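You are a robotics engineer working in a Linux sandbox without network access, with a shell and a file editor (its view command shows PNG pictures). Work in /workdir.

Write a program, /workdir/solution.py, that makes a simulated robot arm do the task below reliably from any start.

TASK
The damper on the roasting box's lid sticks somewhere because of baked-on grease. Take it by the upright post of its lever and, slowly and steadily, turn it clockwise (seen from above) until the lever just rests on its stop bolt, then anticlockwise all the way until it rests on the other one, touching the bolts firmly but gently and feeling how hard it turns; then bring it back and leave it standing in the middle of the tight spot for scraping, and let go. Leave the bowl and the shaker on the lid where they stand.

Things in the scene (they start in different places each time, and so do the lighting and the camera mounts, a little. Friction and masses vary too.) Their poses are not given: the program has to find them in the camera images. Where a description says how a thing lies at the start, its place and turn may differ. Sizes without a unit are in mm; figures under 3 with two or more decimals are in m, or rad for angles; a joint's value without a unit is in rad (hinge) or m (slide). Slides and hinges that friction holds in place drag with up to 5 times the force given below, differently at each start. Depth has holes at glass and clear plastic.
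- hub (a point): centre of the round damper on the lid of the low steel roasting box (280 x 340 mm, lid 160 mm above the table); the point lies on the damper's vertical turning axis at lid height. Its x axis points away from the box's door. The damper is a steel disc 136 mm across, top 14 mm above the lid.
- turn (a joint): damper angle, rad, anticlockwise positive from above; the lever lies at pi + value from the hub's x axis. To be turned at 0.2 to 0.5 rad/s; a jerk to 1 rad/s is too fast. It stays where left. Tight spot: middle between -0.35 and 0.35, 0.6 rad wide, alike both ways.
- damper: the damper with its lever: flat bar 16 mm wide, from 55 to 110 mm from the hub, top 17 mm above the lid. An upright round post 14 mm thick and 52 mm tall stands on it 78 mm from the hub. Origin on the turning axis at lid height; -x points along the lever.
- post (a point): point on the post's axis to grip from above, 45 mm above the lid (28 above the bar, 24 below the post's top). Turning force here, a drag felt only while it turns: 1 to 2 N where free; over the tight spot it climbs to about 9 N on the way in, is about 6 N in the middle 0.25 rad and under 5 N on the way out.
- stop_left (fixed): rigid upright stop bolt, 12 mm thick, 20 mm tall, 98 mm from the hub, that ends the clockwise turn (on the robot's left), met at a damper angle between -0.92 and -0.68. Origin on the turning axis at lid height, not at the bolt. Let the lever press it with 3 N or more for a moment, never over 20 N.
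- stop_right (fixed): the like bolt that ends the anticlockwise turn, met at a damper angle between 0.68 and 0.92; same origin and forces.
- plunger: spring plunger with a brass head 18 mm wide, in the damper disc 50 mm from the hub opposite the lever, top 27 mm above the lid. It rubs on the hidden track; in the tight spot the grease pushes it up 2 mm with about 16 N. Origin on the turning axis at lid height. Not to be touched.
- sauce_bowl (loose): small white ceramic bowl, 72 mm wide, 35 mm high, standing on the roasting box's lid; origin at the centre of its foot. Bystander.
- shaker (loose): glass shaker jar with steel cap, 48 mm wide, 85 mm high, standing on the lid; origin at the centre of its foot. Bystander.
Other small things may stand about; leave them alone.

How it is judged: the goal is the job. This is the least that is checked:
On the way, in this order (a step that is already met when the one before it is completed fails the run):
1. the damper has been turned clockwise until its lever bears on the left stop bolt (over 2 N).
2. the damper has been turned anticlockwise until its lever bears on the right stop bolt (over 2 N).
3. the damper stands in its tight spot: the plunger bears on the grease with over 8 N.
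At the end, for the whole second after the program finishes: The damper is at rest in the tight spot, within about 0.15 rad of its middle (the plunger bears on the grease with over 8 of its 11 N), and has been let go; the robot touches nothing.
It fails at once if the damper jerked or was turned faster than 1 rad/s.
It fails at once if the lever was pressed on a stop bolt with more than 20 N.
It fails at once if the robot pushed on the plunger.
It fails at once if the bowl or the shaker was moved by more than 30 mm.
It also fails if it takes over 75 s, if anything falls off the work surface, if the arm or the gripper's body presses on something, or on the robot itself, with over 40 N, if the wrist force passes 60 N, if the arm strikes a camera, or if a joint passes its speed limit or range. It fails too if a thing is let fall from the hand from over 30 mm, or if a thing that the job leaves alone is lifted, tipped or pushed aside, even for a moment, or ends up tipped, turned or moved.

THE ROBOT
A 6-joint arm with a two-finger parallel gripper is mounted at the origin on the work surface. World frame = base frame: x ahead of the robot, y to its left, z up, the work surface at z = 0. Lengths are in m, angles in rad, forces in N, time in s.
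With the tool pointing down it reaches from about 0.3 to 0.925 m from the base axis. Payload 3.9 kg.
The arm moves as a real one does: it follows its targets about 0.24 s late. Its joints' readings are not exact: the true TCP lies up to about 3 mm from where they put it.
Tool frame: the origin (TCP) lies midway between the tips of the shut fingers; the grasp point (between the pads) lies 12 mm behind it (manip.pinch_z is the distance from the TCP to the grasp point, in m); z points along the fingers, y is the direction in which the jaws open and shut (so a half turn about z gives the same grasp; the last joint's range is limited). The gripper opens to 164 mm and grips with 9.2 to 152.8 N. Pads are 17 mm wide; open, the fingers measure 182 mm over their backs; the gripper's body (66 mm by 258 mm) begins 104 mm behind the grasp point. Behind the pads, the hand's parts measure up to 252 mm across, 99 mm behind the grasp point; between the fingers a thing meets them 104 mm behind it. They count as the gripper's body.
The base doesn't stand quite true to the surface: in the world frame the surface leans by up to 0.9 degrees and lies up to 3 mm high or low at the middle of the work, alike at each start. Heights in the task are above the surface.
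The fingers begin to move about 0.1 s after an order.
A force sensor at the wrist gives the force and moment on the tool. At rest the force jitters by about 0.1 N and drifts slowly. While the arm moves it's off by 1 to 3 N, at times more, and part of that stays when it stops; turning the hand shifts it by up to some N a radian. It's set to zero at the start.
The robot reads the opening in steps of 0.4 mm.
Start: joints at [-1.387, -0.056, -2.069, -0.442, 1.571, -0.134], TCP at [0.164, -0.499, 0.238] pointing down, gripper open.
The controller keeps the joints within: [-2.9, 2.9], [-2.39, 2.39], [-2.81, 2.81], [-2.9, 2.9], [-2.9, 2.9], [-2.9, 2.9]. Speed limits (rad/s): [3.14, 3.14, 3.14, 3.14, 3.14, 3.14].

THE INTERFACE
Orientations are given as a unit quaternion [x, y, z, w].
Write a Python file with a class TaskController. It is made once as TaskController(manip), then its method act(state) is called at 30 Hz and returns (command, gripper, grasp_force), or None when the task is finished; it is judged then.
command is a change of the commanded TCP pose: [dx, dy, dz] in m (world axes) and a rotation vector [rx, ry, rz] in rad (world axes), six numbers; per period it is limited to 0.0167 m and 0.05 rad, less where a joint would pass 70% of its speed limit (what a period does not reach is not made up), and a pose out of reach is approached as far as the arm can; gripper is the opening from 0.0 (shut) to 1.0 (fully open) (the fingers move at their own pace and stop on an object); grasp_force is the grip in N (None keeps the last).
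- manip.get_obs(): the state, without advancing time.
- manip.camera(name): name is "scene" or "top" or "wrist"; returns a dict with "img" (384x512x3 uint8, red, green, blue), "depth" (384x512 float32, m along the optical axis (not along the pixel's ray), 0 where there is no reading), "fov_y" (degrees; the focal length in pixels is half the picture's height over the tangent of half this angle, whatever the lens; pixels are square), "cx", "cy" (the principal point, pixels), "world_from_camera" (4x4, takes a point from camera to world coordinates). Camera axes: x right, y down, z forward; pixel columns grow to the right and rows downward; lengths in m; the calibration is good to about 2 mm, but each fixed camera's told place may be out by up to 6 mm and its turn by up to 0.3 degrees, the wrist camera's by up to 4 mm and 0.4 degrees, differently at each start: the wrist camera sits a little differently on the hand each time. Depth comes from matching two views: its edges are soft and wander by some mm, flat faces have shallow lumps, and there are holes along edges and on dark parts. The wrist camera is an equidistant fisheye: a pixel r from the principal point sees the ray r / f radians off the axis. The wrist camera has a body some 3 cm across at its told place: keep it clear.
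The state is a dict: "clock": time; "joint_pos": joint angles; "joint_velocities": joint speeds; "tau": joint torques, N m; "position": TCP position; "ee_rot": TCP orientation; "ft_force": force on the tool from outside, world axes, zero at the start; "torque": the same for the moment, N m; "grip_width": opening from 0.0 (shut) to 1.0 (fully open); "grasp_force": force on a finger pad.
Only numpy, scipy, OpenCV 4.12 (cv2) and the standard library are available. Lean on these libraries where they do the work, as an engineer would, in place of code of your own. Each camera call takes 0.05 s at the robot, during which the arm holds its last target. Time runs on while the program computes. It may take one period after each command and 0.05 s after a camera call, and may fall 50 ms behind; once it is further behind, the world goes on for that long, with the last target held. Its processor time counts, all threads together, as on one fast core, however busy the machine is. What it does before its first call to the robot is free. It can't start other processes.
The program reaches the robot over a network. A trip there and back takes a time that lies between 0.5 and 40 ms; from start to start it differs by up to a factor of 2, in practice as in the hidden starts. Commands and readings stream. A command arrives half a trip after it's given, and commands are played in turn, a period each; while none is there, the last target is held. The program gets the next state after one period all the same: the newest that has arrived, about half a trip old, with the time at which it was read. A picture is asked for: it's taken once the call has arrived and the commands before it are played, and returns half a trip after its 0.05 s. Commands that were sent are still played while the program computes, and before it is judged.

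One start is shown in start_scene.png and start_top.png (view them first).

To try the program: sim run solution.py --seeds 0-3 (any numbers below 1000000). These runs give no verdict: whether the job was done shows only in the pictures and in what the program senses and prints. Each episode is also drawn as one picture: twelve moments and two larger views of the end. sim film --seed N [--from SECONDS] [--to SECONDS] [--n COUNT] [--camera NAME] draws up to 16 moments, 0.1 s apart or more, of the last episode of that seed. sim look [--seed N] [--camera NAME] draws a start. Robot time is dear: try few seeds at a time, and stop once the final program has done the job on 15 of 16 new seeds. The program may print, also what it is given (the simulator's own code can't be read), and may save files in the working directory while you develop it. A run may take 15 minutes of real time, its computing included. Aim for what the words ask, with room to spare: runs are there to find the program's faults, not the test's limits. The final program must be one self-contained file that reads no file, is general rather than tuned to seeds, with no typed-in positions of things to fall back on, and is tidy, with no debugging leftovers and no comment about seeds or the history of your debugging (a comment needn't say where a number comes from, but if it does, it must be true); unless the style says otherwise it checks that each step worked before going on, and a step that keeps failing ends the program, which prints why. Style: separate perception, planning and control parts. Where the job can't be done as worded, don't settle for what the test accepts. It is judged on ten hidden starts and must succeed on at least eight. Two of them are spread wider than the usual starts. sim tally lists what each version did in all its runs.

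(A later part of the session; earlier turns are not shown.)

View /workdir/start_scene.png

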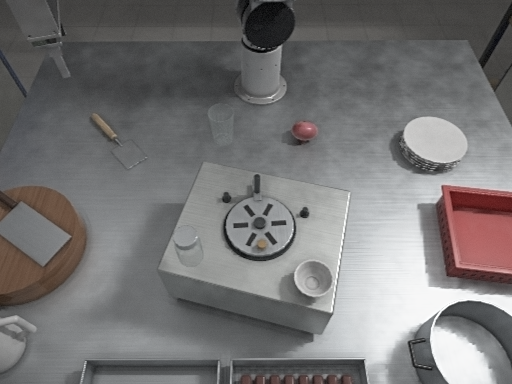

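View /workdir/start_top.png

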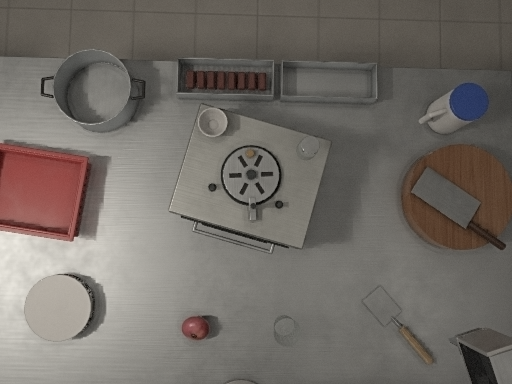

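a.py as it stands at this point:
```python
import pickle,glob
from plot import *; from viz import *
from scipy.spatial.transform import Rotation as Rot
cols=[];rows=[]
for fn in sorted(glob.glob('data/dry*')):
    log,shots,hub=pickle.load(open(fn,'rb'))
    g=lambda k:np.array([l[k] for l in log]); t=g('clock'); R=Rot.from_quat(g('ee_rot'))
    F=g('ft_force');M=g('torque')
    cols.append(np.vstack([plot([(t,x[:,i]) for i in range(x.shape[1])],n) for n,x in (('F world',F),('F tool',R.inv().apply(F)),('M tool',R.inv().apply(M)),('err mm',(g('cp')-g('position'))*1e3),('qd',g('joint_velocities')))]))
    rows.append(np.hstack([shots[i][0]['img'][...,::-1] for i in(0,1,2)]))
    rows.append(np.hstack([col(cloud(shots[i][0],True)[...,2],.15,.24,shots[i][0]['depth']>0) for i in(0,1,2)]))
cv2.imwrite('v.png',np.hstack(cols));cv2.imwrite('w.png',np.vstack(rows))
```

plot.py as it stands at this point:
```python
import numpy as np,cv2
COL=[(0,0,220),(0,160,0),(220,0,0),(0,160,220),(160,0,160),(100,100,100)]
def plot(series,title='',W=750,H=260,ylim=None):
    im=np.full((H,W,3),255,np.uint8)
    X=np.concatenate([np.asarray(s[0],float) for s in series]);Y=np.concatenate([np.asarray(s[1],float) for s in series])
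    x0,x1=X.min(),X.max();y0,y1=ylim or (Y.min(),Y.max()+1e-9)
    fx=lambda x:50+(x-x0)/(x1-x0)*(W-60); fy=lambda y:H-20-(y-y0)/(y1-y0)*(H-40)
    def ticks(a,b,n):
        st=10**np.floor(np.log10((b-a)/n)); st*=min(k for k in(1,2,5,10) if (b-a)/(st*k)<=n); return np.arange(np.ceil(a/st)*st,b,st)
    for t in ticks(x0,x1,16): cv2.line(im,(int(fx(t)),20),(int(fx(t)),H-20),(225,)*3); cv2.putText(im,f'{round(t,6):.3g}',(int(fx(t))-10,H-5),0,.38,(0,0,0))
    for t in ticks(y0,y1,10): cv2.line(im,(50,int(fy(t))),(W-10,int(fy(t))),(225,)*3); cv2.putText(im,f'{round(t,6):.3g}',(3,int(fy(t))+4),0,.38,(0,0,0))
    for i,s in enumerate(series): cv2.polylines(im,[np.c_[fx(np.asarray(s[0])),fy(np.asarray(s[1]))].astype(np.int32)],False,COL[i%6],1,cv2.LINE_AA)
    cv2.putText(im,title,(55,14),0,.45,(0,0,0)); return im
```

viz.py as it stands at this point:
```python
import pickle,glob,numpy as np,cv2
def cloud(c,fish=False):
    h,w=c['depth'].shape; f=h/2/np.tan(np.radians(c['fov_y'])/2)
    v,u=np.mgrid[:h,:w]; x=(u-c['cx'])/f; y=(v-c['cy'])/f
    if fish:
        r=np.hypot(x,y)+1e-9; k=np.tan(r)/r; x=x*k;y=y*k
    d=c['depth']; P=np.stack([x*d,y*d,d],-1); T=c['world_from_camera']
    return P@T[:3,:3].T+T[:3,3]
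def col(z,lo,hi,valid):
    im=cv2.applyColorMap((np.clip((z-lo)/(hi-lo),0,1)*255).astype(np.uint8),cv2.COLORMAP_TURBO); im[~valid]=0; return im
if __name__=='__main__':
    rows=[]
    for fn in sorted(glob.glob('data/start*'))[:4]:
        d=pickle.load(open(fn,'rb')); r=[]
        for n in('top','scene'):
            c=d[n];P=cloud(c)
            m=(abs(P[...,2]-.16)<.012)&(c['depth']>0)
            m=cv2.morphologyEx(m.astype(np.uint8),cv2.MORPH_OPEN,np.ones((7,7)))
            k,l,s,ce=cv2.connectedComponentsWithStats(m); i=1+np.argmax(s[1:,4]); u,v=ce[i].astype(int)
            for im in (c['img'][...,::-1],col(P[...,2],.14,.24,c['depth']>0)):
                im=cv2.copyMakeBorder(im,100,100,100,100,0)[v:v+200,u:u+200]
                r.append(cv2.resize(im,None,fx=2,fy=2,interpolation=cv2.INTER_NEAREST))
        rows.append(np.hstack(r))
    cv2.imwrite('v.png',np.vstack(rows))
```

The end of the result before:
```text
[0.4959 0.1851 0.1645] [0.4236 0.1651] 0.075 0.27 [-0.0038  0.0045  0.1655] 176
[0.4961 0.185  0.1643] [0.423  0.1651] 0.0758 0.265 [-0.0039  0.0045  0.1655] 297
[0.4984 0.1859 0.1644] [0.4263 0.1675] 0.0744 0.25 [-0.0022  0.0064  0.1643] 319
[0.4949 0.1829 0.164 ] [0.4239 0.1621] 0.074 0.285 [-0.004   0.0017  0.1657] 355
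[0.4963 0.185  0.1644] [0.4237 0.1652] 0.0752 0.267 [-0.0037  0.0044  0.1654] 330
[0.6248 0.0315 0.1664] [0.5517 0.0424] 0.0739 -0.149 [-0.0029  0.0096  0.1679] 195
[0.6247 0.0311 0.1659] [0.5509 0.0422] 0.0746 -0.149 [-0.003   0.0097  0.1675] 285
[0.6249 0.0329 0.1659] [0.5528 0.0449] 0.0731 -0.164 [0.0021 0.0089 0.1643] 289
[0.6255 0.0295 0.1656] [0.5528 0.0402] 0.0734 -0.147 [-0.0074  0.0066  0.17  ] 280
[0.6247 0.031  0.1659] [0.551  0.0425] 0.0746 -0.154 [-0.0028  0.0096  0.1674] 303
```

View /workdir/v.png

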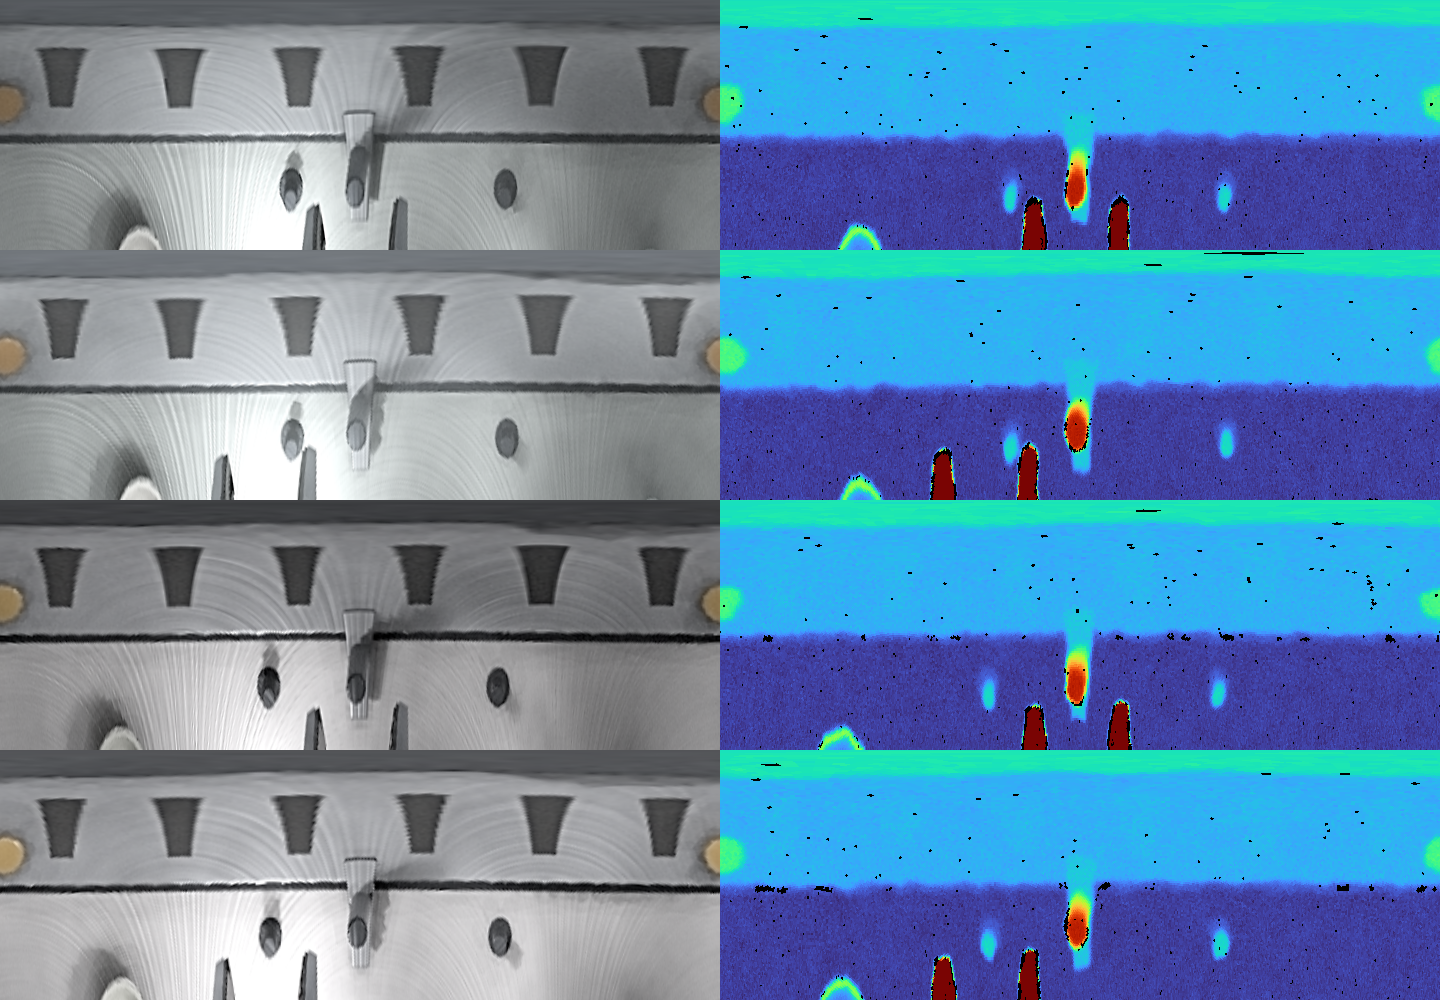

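```bash
cd /workdir; mkdir -p parts; cat > parts/1_head.py <<'E'
"""Turn the roasting box's damper to both stops by feel and park it in its tight spot.

Perception: a fixed camera finds the box; wrist pictures from several hand angles give the
    turning axis, the lever and the stop bolts, free of the wrist camera's mounting error.
Planning:   hand poses on the post's circle, speed profiles, and the tight spot's place from
    the recorded drag.
Control:    generators that yield once per control period.

Units are m, rad, N and s. Damper angles count anticlockwise from above, from the box's x axis.
"""
from collections import deque
from dataclasses import dataclass

import cv2
import numpy as np
from scipy.ndimage import gaussian_filter1d, uniform_filter1d
from scipy.optimize import least_squares
from scipy.spatial.transform import Rotation

# The box and its damper. Heights are above the lid, except the lid's own.
LID_HEIGHT = 0.160
LID_SIZE = (0.280, 0.340)
DISC_RADIUS = 0.068
DISC_TOP = 0.014
SLOT_COUNT = 6
POST_RADIUS = 0.078
POST_THICKNESS = 0.014
GRIP_HEIGHT = 0.045
BOLT_RADIUS = 0.098
BOLT_TOP = 0.020
BOLT_STANDOFF = np.arcsin((0.008 + 0.006) / BOLT_RADIUS)  # lever to bolt when they touch
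STOP_RANGE = (0.68, 0.92)
TIGHT_MIDDLE_RANGE = 0.35
TIGHT_HALF_WIDTH = 0.30
TIGHT_FLAT_HALF_WIDTH = 0.125
CLOCKWISE, ANTICLOCKWISE = -1, 1

# The robot.
PERIOD = 1 / 30
ARM_LAG = 0.27
FULL_OPENING = 0.164


class StepFailed(Exception):
    """A step did not work; the message says why."""


def wrap(angle):
    return (angle + np.pi) % (2 * np.pi) - np.pi


def yaw_rotation(angle):
    return Rotation.from_rotvec([0.0, 0.0, angle])


E
cat > parts/2_perc.py <<'E'
# ---------------------------------------------------------------------------------------------
# Perception
# ---------------------------------------------------------------------------------------------

class View:
    """One picture with its camera model."""

    def __init__(self, shot, fisheye=False):
        self.grey = cv2.cvtColor(shot["img"], cv2.COLOR_RGB2GRAY).astype(np.float32)
        self.pose = np.asarray(shot["world_from_camera"])
        self.fisheye = fisheye
        depth = shot["depth"]
        self.focal = depth.shape[0] / 2 / np.tan(np.radians(shot["fov_y"]) / 2)
        self.centre = np.array([shot["cx"], shot["cy"]])
        rows, cols = np.indices(depth.shape, dtype=np.float32)
        x, y = (cols - shot["cx"]) / self.focal, (rows - shot["cy"]) / self.focal
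        if fisheye:
            off_axis = np.hypot(x, y) + 1e-9
            stretch = np.tan(off_axis) / off_axis
            x, y = x * stretch, y * stretch
        self.valid = depth > 0
        self.cloud = np.dstack([x * depth, y * depth, depth]) @ self.pose[:3, :3].T + self.pose[:3, 3]

    def brightness_at(self, points):
        """Grey values seen at a 2-D grid of world points."""
        local = (points - self.pose[:3, 3]) @ self.pose[:3, :3]
        ray = local[..., :2] / local[..., 2:]
        if self.fisheye:
            slope = np.linalg.norm(ray, axis=-1, keepdims=True) + 1e-9
            ray = ray * np.arctan(slope) / slope
        pixels = (ray * self.focal + self.centre).astype(np.float32)
        return cv2.remap(self.grey, pixels, None, cv2.INTER_LINEAR)


@dataclass
class Plane:
    """z = slope . (x, y) + offset"""
    slope: np.ndarray
    offset: float

    @classmethod
    def fit(cls, points):
        """The nearly level plane that most of the points lie on."""
        design = np.c_[points[:, :2], np.ones(len(points))]
        coeffs = np.array([0.0, 0.0, np.median(points[:, 2])])
        for tolerance in (0.007, 0.005, 0.004):
            inliers = np.abs(design @ coeffs - points[:, 2]) < tolerance
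            coeffs = np.linalg.lstsq(design[inliers], points[inliers, 2], rcond=None)[0]
        return cls(coeffs[:2], coeffs[2])

    def lift(self, xy, height=0.0):
        z = xy @ self.slope + self.offset + height
        return np.concatenate([xy, z[..., None]], axis=-1)

    def height_of(self, points):
        return points[..., 2] - points[..., :2] @ self.slope - self.offset


@dataclass
class Sighting:
    """The damper as one wrist picture shows it. Angles are damper angles."""
    hub: np.ndarray
    slope: np.ndarray
    lever: float
    stops: dict  # turning direction -> angle at which the lever meets that bolt, if seen
    hand_angle: float


def find_disc(view, lid, guess):
    """The disc's centre from depth: the centroid of what stands disc-high near the guess."""
    points = view.cloud[view.valid]
    height = lid.height_of(points)
    raised = points[(height > DISC_TOP / 2) & (height < 0.03), :2]
    centre = guess
    for _ in range(6):
        near = raised[np.linalg.norm(raised - centre, axis=1) < DISC_RADIUS + 0.006]
        if len(near) < 300:
            raise StepFailed("no damper disc on the lid")
        centre = near.mean(axis=0)
    return centre


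def find_box(view):
    """Rough hub position and the box's heading (its x axis) from a fixed camera."""
    mask = (view.valid & (np.abs(view.cloud[..., 2] - LID_HEIGHT - 0.005) < 0.025)).astype(np.uint8)
    mask = cv2.morphologyEx(mask, cv2.MORPH_CLOSE, np.ones((3, 3)))
    mask = cv2.morphologyEx(mask, cv2.MORPH_OPEN, np.ones((9, 9)))
    count, labels, stats, _ = cv2.connectedComponentsWithStats(mask)
    for label in 1 + np.argsort(-stats[1:, cv2.CC_STAT_AREA])[:3]:
        points = view.cloud[(labels == label) & view.valid]
        lid = Plane.fit(points)
        flat = points[np.abs(lid.height_of(points)) < 0.005, :2]
        if len(flat) < 1000:
            continue
        centre, size, degrees = cv2.minAreaRect(flat.astype(np.float32))
        if np.abs(np.sort(size) - LID_SIZE).max() > 0.035:
            continue
        hub = find_disc(view, lid, np.array(centre))
        heading = np.radians(degrees) + (np.pi / 2 if size[0] > size[1] else 0.0)
        if np.cos(find_post(view, lid, hub) - heading) < 0:
            heading += np.pi
        return lid.lift(hub), wrap(heading)
    raise StepFailed("no lid of the box's size in the picture")


def find_post(view, lid, hub):
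    """World direction from the post to the hub, from depth."""
    points = view.cloud[view.valid]
    height = lid.height_of(points)
    inward = hub - points[(height > 0.035) & (height < 0.078), :2]
    inward = inward[np.abs(np.linalg.norm(inward, axis=1) - POST_RADIUS) < 0.016]
    if len(inward) < 5:
        raise StepFailed("the lever's post is not to be seen")
    x, y = np.median(inward, axis=0)
    return np.arctan2(y, x)


def unwrap(view, lid, hub, radii, directions, height):
    """The picture in polar form (radius x direction); directions point inward to the hub."""
    inward = np.c_[np.cos(directions), np.sin(directions)]
    return view.brightness_at(lid.lift(hub - radii[:, None, None] * inward, height))


def refine_hub(view, lid, hub):
    """Fit a circle to the edge between the disc and the dark track around it."""
    radii = DISC_RADIUS + np.arange(-0.007, 0.007, 0.00025)
    directions = np.linspace(-np.pi, np.pi, 120, endpoint=False)
    polar = np.log1p(unwrap(view, lid, hub, radii, directions, DISC_TOP))
    edge = radii[gaussian_filter1d(polar, 3, axis=0, order=1).argmin(axis=0)]
    rim = hub - edge[:, None] * np.c_[np.cos(directions), np.sin(directions)]
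    fit = least_squares(lambda c: np.linalg.norm(rim - c[:2], axis=1) - c[2],
                        [*hub, DISC_RADIUS], loss="cauchy", f_scale=0.0005)
    if np.mean(np.abs(fit.fun) < 0.001) < 0.5 or abs(fit.x[2] - DISC_RADIUS) > 0.004:
        raise StepFailed("the disc's edge is not clear")
    return fit.x[:2]


def refine_lever(view, lid, hub, rough):
    """Sharpen the lever's direction by the vent slots: it lies midway between two of them."""
    directions = np.linspace(-np.pi, np.pi, 360, endpoint=False)
    polar = unwrap(view, lid, hub, np.arange(0.027, 0.039, 0.001), rough + directions, DISC_TOP)
    harmonic = np.log1p(polar).mean(axis=0) @ np.exp(1j * SLOT_COUNT * directions)
    correction = np.angle(harmonic) / SLOT_COUNT
    return rough + correction if abs(correction) < 0.08 else rough


def find_stop(view, lid, hub, heading, lever, direction):
    """Damper angle at which the lever meets the bolt on that side, or None if it is not seen."""
    step = 0.004
    angles = direction * (BOLT_STANDOFF + np.arange(STOP_RANGE[0] - 0.3, STOP_RANGE[1] + 0.3, step))
    radii = BOLT_RADIUS + np.arange(-0.005, 0.0055, 0.001)
    profile = np.log1p(unwrap(view, lid, hub, radii, heading + angles, BOLT_TOP / 2)).mean(axis=0)
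    # A bolt is a dark patch with a rise in brightness to either side.
    rise = gaussian_filter1d(profile, 4, order=1)
    half = round(0.008 / BOLT_RADIUS / step)
    contrast = np.roll(rise, -half) - np.roll(rise, half)
    stops = direction * angles - BOLT_STANDOFF
    possible = ((stops > max(STOP_RANGE[0] - 0.07, direction * lever - 0.02))
                & (stops < STOP_RANGE[1] + 0.07))
    if not possible.any():
        return None
    best = np.argmax(np.where(possible, contrast, -np.inf))
    # Unlike a shadow, it stands above the lid (or is too dark to give any depth).
    bolt = hub - BOLT_RADIUS * np.array([np.cos(heading + angles[best]), np.sin(heading + angles[best])])
    near = view.valid & (np.abs(view.cloud[..., :2] - bolt).max(axis=-1) < 0.004)
    if near.any() and np.percentile(lid.height_of(view.cloud[near]), 80) < 0.006:
        return None
    return direction * stops[best]


def sight_damper(view, rough_hub, heading, hand_angle):
    """Measure the damper in a wrist picture taken from above the hub."""
    points = view.cloud[::2, ::2][view.valid[::2, ::2]]
    distance = np.linalg.norm(points[:, :2] - rough_hub[:2], axis=1)
    around = (distance > 0.085) & (distance < 0.13) & (np.abs(points[:, 2] - rough_hub[2]) < 0.02)
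    if around.sum() < 500:
        raise StepFailed("the lid is not under the wrist camera")
    lid = Plane.fit(points[around])
    hub = refine_hub(view, lid, find_disc(view, lid, rough_hub[:2]))
    lever = wrap(refine_lever(view, lid, hub, find_post(view, lid, hub)) - heading)
    stops = {d: find_stop(view, lid, hub, heading, lever, d) for d in (CLOCKWISE, ANTICLOCKWISE)}
    return Sighting(lid.lift(hub), lid.slope, lever,
                    {d: angle for d, angle in stops.items() if angle is not None}, hand_angle)


def without_mounting_error(readings, hand_angles):
    """Split planar readings into the true value and an error that turns with the hand."""
    design = np.c_[np.ones(len(readings)), np.exp(1j * np.array(hand_angles))]
    values = np.array([complex(*reading[:2]) for reading in readings])
    solution = np.linalg.lstsq(design, values, rcond=None)[0]
    return np.array([solution[0].real, solution[0].imag]), np.abs(design @ solution - values).max()


E
cat > a3.py <<'E'
import pickle,glob,time
exec(open('parts/1_head.py').read()+open('parts/2_perc.py').read())
np.set_printoptions(precision=4,suppress=True,linewidth=150)
for fn in sorted(glob.glob('data/start*')):
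    d=pickle.load(open(fn,'rb'))
    t=time.time();print([find_box(View(d[n])) for n in('top','scene')],time.time()-t)
for fn,hd in zip(sorted(glob.glob('data/dry*')),(.6,0)):
    log,shots,hub=pickle.load(open(fn,'rb')); S=[]
    for c,st in shots:
        x=Rotation.from_quat(st['ee_rot']).apply([1,0,0]); t=time.time()
        s=sight_damper(View(c,True),hub,hd,np.arctan2(x[1],x[0])-hd); print(s,time.time()-t); S.append(s)
    print(without_mounting_error([s.hub for s in S],[s.hand_angle for s in S]),without_mounting_error([s.slope for s in S],[s.hand_angle for s in S]))
E
python3 a3.py | sed 's/np.float64//g'
```

```text
[(array([ 0.54  , -0.1194,  0.1682]), (-0.6350414145737542)), (array([ 0.5379, -0.1208,  0.1593]), (-0.6406275281182499))] 0.12592816352844238
[(array([0.4915, 0.1891, 0.1598]), (0.6081978826292191)), (array([0.5011, 0.1829, 0.1573]), (0.5876441379682058))] 0.10677623748779297
[(array([0.624 , 0.0322, 0.1669]), (-0.008590425570213611)), (array([0.6277, 0.0307, 0.1638]), (-0.01660986940271414))] 0.06790804862976074
[(array([0.5585, 0.0594, 0.1654]), (0.014580903715832871)), (array([0.562 , 0.0608, 0.1597]), (0.0330734605213685))] 0.046338796615600586
[(array([ 0.4982, -0.1009,  0.1615]), (0.06216159201759597)), (array([ 0.5053, -0.0999,  0.1647]), (0.06651462452668211))] 0.05861806869506836
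[(array([0.5029, 0.1019, 0.1605]), (-0.0382459227307379)), (array([0.5072, 0.1005, 0.1682]), (-0.02244259166415219))] 0.06135106086730957
[(array([0.5768, 0.0068, 0.1636]), (0.16217182971031674)), (array([0.5855, 0.0054, 0.1646]), (0.1714883328622272))] 0.05553793907165527
[(array([ 0.5169, -0.0726,  0.1664]), (0.05027732719928002)), (array([ 0.5241, -0.0699,  0.1644]), (0.06260265310600532))] 0.06495285034179688
Sighting(hub=array([0.4961, 0.1854, 0.1644]), slope=array([-0.0045,  0.0042]), lever=(-0.33135512640359055), stops={-1: (-0.8000000000000005), 1: (0.7840000000000005)}, hand_angle=(-0.32287667974644185)) 0.23524904251098633
Sighting(hub=array([0.4962, 0.1855, 0.1643]), slope=array([-0.0045,  0.0038]), lever=(-0.3313924518042146), stops={-1: (-0.8000000000000005), 1: (0.7920000000000005)}, hand_angle=(-0.32265365160010895)) 0.06180715560913086
Sighting(hub=array([0.4988, 0.1869, 0.1643]), slope=array([-0.0022,  0.006 ]), lever=(-0.3362628140393844), stops={-1: (-0.8040000000000005), 1: (0.7880000000000005)}, hand_angle=(-1.1226098904565724)) 0.06317758560180664
Sighting(hub=array([0.495 , 0.1828, 0.164 ]), slope=array([-0.0044,  0.0016]), lever=(-0.3341280504970898), stops={-1: (-0.7880000000000005), 1: (0.8000000000000005)}, hand_angle=(0.4773370099088915)) 0.06341671943664551
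Sighting(hub=array([0.4962, 0.1855, 0.1643]), slope=array([-0.0042,  0.0039]), lever=(-0.3319559973986719), stops={-1: (-0.7880000000000005), 1: (0.7920000000000005)}, hand_angle=(-0.3226580364148451)) 0.0612339973449707
(array([0.4989, 0.183 ]), (0.00010617161237058086)) (array([-0.0012,  0.0026]), (0.00027881733132796376))
Sighting(hub=array([0.6253, 0.0316, 0.1664]), slope=array([-0.0032,  0.0096]), lever=(-0.1516165460910912), stops={-1: (-0.8000000000000005), 1: (0.9080000000000006)}, hand_angle=(-0.1431021598713009)) 0.050753116607666016
Sighting(hub=array([0.6253, 0.0315, 0.1659]), slope=array([-0.0036,  0.0095]), lever=(-0.15246196491610853), stops={-1: (-0.8000000000000005), 1: (0.9120000000000006)}, hand_angle=(-0.14279752270314147)) 0.05501055717468262
Sighting(hub=array([0.6261, 0.0332, 0.1659]), slope=array([0.0015, 0.0088]), lever=(-0.15087391539814954), stops={-1: (-0.7960000000000005), 1: (0.9040000000000006)}, hand_angle=(-0.9428142101020462)) 0.05591869354248047
Sighting(hub=array([0.6259, 0.0297, 0.1656]), slope=array([-0.0075,  0.0068]), lever=(-0.1515736381263415), stops={-1: (-0.8040000000000005), 1: (0.9120000000000006)}, hand_angle=(0.6572136785797162)) 0.046945810317993164
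Sighting(hub=array([0.6253, 0.0315, 0.1659]), slope=array([-0.0032,  0.0092]), lever=(-0.15138736469609126), stops={-1: (-0.8000000000000005), 1: (0.9120000000000006)}, hand_angle=(-0.14278663069013836)) 0.049791574478149414
(array([0.6277, 0.0314]), (0.00012158849844647972)) (array([-0.002 ,  0.0033]), (0.0003910594613146934))
```

```bash
cd /workdir; cat > parts/exp.py <<'E'
import pickle
class TaskController:
    def __init__(s,m): s.m=m; s.g=None; s.log=[]; s.shots=[]; s.grip=1.; s.tag=''; s.info={}; s.a=0
    def act(s,st):
        s.st=st
        if s.g is None:
            s.p=st['position'].copy(); s.R=Rotation.from_quat(st['ee_rot']); s.g=s.run()
        s.log.append(dict(st,cp=s.p.copy(),cq=s.R.as_quat(),tag=s.tag,a=s.a))
        try: p,R=next(s.g)
        except StopIteration:
            pickle.dump((s.log,s.shots,s.info),open(f'/workdir/data/exp_{s.hub[0]:.3f}_{s.hub[1]:.3f}.pkl','wb')); return None
        c=np.r_[p-s.p,(R*s.R.inv()).as_rotvec()]; s.p=p; s.R=R
        return c,s.grip,30.
    def move(s,p,R,T):
        p0=s.p;R0=s.R;rv=(R*R0.inv()).as_rotvec(); n=int(T*30)
        for i in range(1,n+1):
            t=i/n; u=t*t*(3-2*t); yield p0+(p-p0)*u,Rotation.from_rotvec(rv*u)*R0
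    def wait(s,T):
        for i in range(int(T*30)): yield s.p,s.R
    def pose(s,a,z,dr=0):
        return s.hub+s.fr.apply([-(.078+dr)*np.cos(a),-(.078+dr)*np.sin(a),z]), s.fr*yaw_rotation(a)*Rotation.from_rotvec([np.pi,0,0])
    def F(s,n=1):
        return np.mean([Rotation.from_quat(l['ee_rot']).inv().apply(l['ft_force']) for l in s.log[-n:]],0)
    def run(s):
        s.hub,hd=find_box(View(s.m.camera('scene'))); s.fr=yaw_rotation(hd)
        s.grip=.3
        yield from s.move(s.p+[0,0,.08],s.R,.8)
        S=[]
        for a,T in((-.8,3),(.8,1.8),(0,1.2)):
            yield from s.move(*s.pose(a,.135),T); yield from s.wait(.6)
            c=s.m.camera('wrist'); s.shots.append(c); S.append(sight_damper(View(c,True),s.hub,hd,a)); print(S[-1])
        A=[x.hand_angle for x in S]
        xy,e=without_mounting_error([x.hub for x in S],A); sl,e2=without_mounting_error([x.slope for x in S],A)
        s.hub=np.r_[xy,np.mean([x.hub[2] for x in S])]; s.fr=Rotation.from_rotvec([sl[1],-sl[0],0])*s.fr
        a=s.a=np.median([x.lever for x in S]); stops={d:np.median([x.stops[d] for x in S if d in x.stops]) for d in(-1,1)}
        print(s.hub,e,sl,a,stops); s.info=dict(hub=s.hub,fr=s.fr.as_quat(),stops=stops,a0=a)
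        s.grip=.036/.164
        yield from s.move(*s.pose(a,.09),1.); yield from s.wait(.3)
        Z=.045-.0115
        yield from s.move(*s.pose(a,Z),1.3); yield from s.wait(.7)
        s.shots.append(s.m.camera('wrist'))
        F0=s.F(10); s.info['F0']=F0; s.tag='close'
        for w in np.arange(.036,.006,-.015/30):
            s.grip=w/.164; yield s.p,s.R
        s.grip=0; yield from s.wait(.7); s.tag='probe'
        for dz,dr in((0,.0004),(0,0),(.0003,0),(0,0)):
            yield from s.move(*s.pose(a,Z+dz,dr),.2); yield from s.wait(.6)
        dz=dr=0
        def step(v):
            nonlocal dz,dr
            f=s.F()-F0; dr-=f[0]*.0001/30; dz-=f[2]*.00005/30
            s.a+=v/30; return s.pose(s.a,Z+dz,dr)
        for d,goal in((-1,stops[-1]),(1,stops[1]),(-1,None)):
            s.tag='turn'; v=0
            tgt=-.45 if goal is None else goal-d*.04
            while d*(tgt-s.a)>.0005:
                v=min(.3,v+.6/30,np.sqrt(2*.6*d*(tgt-s.a))); yield step(d*v)
            if goal is None: break
            s.tag='creep'
            for i in range(30): yield step(d*.02)
            base=-d*(s.F(10)-F0)[1]
            while -d*(s.F(2)-F0)[1]<base+5 and d*(s.a-goal)<.06: yield step(d*.02)
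            s.tag='hold'
            for i in range(25): yield step(0)
        yield from s.wait(.7); s.tag='open'
        for w in np.arange(.010,.036,.02/30):
            s.grip=w/.164; yield s.p,s.R
        yield from s.wait(.4)
        yield from s.move(*s.pose(s.a,.135),1.3); yield from s.wait(.5)
        print(s.a,sight_damper(View(s.m.camera('wrist'),True),s.hub,hd,a))
E
cat parts/1_head.py parts/2_perc.py parts/exp.py > exp.py; sim run exp.py --seeds 0-1 | sed 's/np.float64//g'
cat > a4.py <<'E'
import pickle,glob,sys
from plot import *
from scipy.spatial.transform import Rotation as Rot
cols=[]
for fn in sorted(glob.glob('data/exp*')):
    log,shots,info=pickle.load(open(fn,'rb'))
    i0=[l['tag'] for l in log].index('close')-15; log=log[i0:]
    g=lambda k:np.array([l[k] for l in log]); t=g('clock'); R=Rot.from_quat(g('ee_rot'))
    F=R.inv().apply(g('ft_force'))-info['F0'];M=R.inv().apply(g('torque')); M-=M[:10].mean(0)
    q=Rot.from_quat(info['fr']).inv().apply(g('position')-info['hub']); a=np.arctan2(-q[:,1],-q[:,0]); r=np.hypot(q[:,0],q[:,1])
    cols.append(np.vstack([plot([(t,F[:,i]) for i in range(3)],'F tool'),plot([(t,M[:,i]) for i in range(3)],'M'),plot([(a,F[:,1]),(a,-M[:,0]/.25)],'Fy vs a '+str(info['stops'])),plot([(t,(r-.078)*1e3),(t,(q[:,2]-.0335)*1e3),(t,a),(t[1:],np.diff(a)*30)],'dr dz a w'),plot([(t,g('grip_width')*164),(t,g('grasp_force'))],'grip')]))
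cv2.imwrite('v.png',np.hstack(cols))
E
python3 a4.py
```

View /workdir/v.png

```text
seed 0: ran (44.11 s, 0.56 s of it while the program computed)
  peaks (forces smoothed over 0.04 s; joint_speed as a share of its limit): {'wrist_N': 15.02, 'joint_speed': 0.47}
  printed:
    Sighting(hub=array([0.6260777 , 0.03312541, 0.16627625]), slope=array([0.00101345, 0.0089793 ]), lever=(-0.13165701747319236), stops={-1: (-0.7760000000000005), 1: (0.9240000000000006)}, hand_angle=-0.8)
    Sighting(hub=array([0.6257709 , 0.02955963, 0.16599335]), slope=array([-0.00769597,  0.00654489]), lever=(-0.1329562565649285), stops={-1: (-0.7840000000000005), 1: (0.9320000000000006)}, hand_angle=0.8)
    Sighting(hub=array([0.62528351, 0.03122338, 0.16624802]), slope=array([-0.00388119,  0.00962377]), lever=(-0.13249524999358453), stops={-1: (-0.7760000000000005), 1: (0.9240000000000006)}, hand_angle=0)
    [0.62767682 0.03115942 0.16617254] 0.00013585614522774672 [-0.00216378  0.00353655] -0.13249524999358453 {-1: (-0.7760000000000005), 1: (0.9240000000000006)}
    -0.4500717845078639 Sighting(hub=array([0.62564403, 0.0324033 , 0.16632882]), slope=array([-0.00122663,  0.00944989]), lever=(-0.42728709302058343), stops={-1: (-0.7840000000000005), 1: (0.9280000000000006)}, hand_angle=(-0.13249524999358453))
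seed 1: ran (42.96 s, 0.34 s of it while the program computed)
  peaks (forces smoothed over 0.04 s; joint_speed as a share of its limit): {'wrist_N': 20.79, 'joint_speed': 0.47}
  printed:
    Sighting(hub=array([0.49760922, 0.1865838 , 0.16447423]), slope=array([-0.0028529 ,  0.00557676]), lever=(-0.31677909550812444), stops={-1: (-0.7760000000000005), 1: (0.8040000000000005)}, hand_angle=-0.8)
    Sighting(hub=array([0.49510542, 0.18154324, 0.16396416]), slope=array([-0.00387066,  0.0008898 ]), lever=(-0.3163893758082028), stops={-1: (-0.7760000000000005), 1: (0.8120000000000005)}, hand_angle=0.8)
    Sighting(hub=array([0.49528407, 0.18442326, 0.16431874]), slope=array([-0.00459951,  0.0033769 ]), lever=(-0.3159264187328721), stops={-1: (-0.7760000000000005), 1: (0.8000000000000005)}, hand_angle=0)
    [0.49880363 0.18281622 0.16425238] 0.00010678993690422975 [-0.00113154  0.00272579] -0.3163893758082028 {-1: (-0.7760000000000005), 1: (0.8040000000000005)}
    -0.4496477274704429 Sighting(hub=array([0.49643719, 0.18593662, 0.1644814 ]), slope=array([-0.00414013,  0.00442957]), lever=(-0.4244987290669213), stops={-1: (-0.7840000000000005), 1: (0.8040000000000005)}, hand_angle=(-0.3163893758082028))
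seed 0 drawn, picture: /workdir/pics/film_12_0.png
seed 1 drawn, picture: /workdir/pics/film_12_1.png
2 run
```

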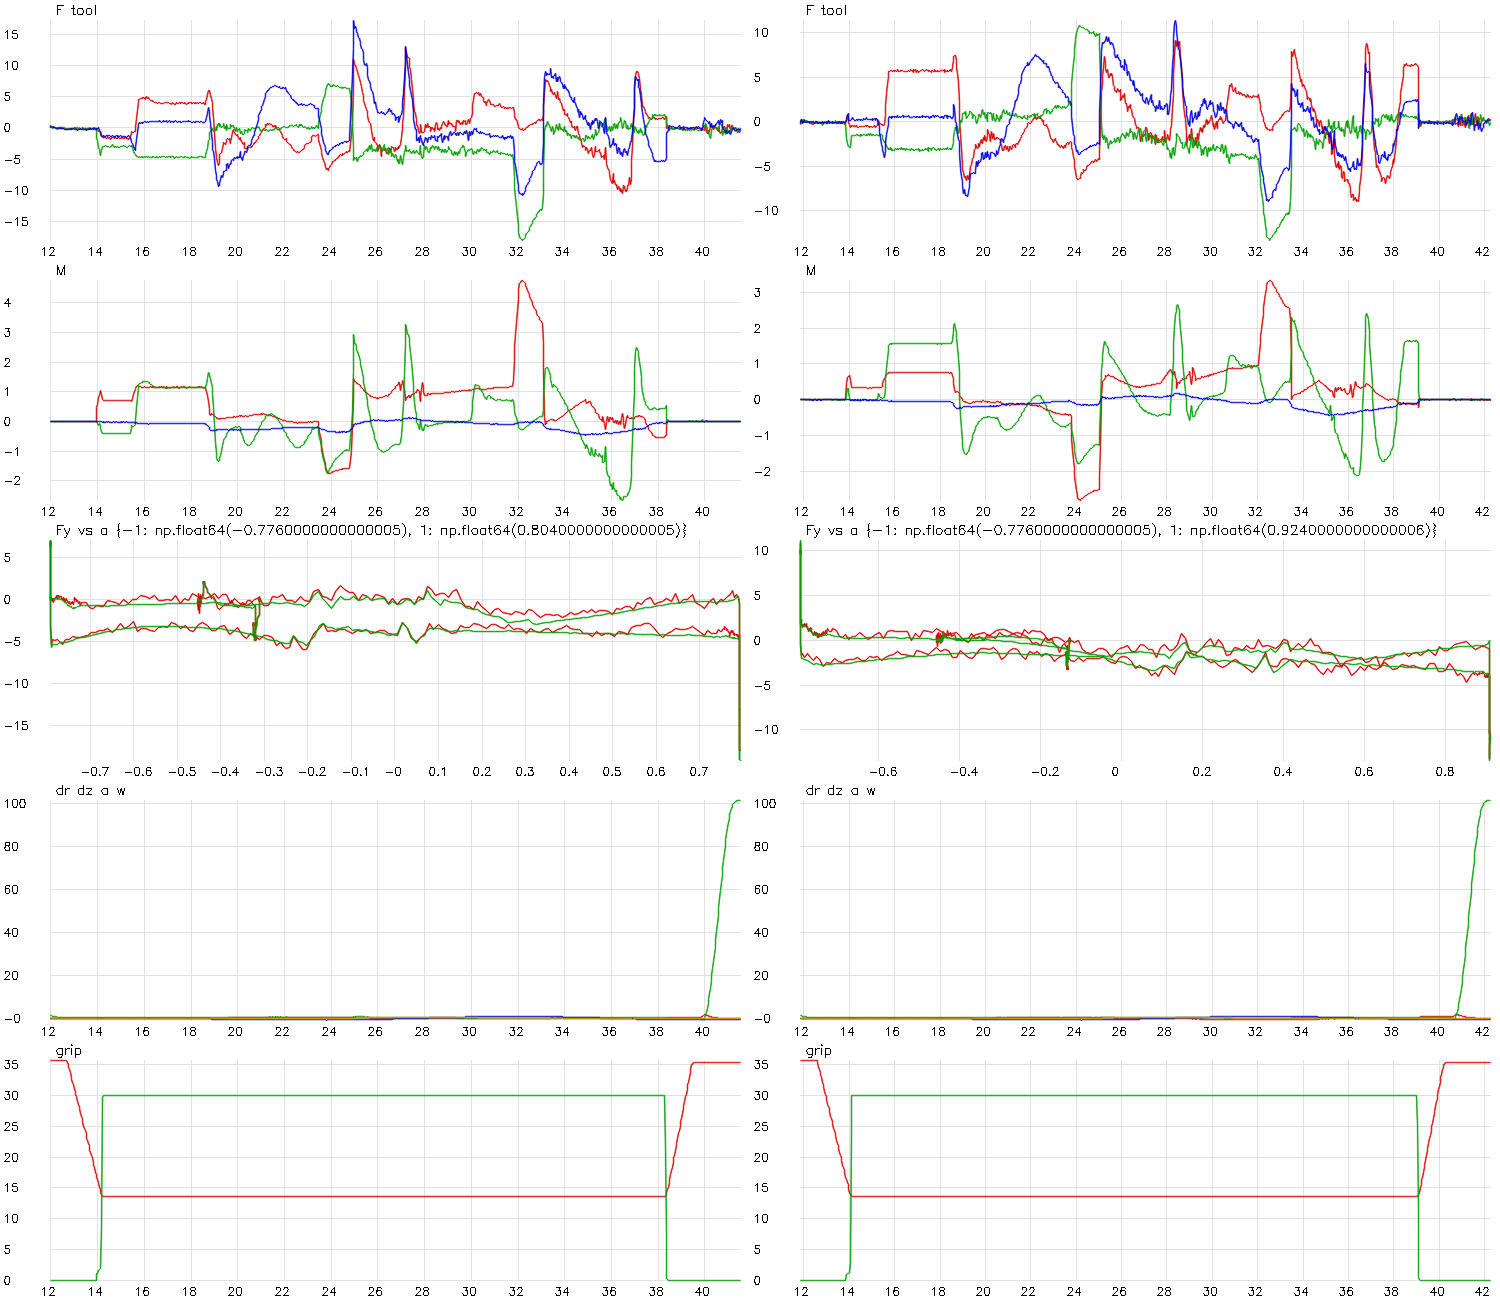

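```bash
cd /workdir; cat > a4.py <<'E'
import pickle,glob,sys
from plot import *
from scipy.spatial.transform import Rotation as Rot
cols=[]
for fn in sorted(glob.glob('data/exp*')):
    log,shots,info=pickle.load(open(fn,'rb'))
    T=[l['tag'] for l in log];i0=T.index('close')-15; log=log[i0:T.index('open')+30]
    g=lambda k:np.array([l[k] for l in log]); t=g('clock'); R=Rot.from_quat(g('ee_rot'))
    F=R.inv().apply(g('ft_force'))-info['F0'];M=R.inv().apply(g('torque')); M-=M[:10].mean(0)
    fr=Rot.from_quat(info['fr']).inv()
    def pol(p):
        q=fr.apply(p-info['hub']); return np.arctan2(-q[:,1],-q[:,0]),np.hypot(q[:,0],q[:,1]),q[:,2]
    a,r,z=pol(g('position')); ac,rc,zc=pol(g('cp'))
    x=(fr*R).apply([1,0,0]); yaw=np.arctan2(x[:,1],x[:,0])
    D=F[:,1]-M[:,2]/.078
    print(np.linalg.lstsq(np.c_[F[:,1],F[:,2]],M[:,0],rcond=None)[0],np.linalg.lstsq(np.c_[F[:,0],F[:,2]],M[:,1],rcond=None)[0])
    cols.append(np.vstack([plot([(t,F[:,0]),(t,D),(t,F[:,2])],'Fx D Fz',W=900),plot([(a,D),(a,-M[:,0]/.258-M[:,2]/.078)],'D vs a '+str(info['stops']),W=900,H=400),plot([(t,(r-.078)*1e3),(t,(z-.0335)*1e3),(t,(rc-.078)*1e3),(t,(zc-.0335)*1e3)],'dr dz drc dzc',W=900),plot([(t[1:],np.diff(a)*30),(t,(a-yaw)*10),(t,(ac-a)*10)],'w, 10(a-yaw), 10(ac-a)',W=900,ylim=(-.6,.6)),plot([(t,g('joint_velocities')[:,i]) for i in range(5)],'qd',W=900)]))
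cv2.imwrite('v.png',np.hstack(cols))
E
python3 a4.py
```

View /workdir/v.png

```text
[-0.25984672 -0.00203185] [0.25087791 0.00899102]
[-0.24944911 -0.00283268] [ 0.27134045 -0.00910061]
```

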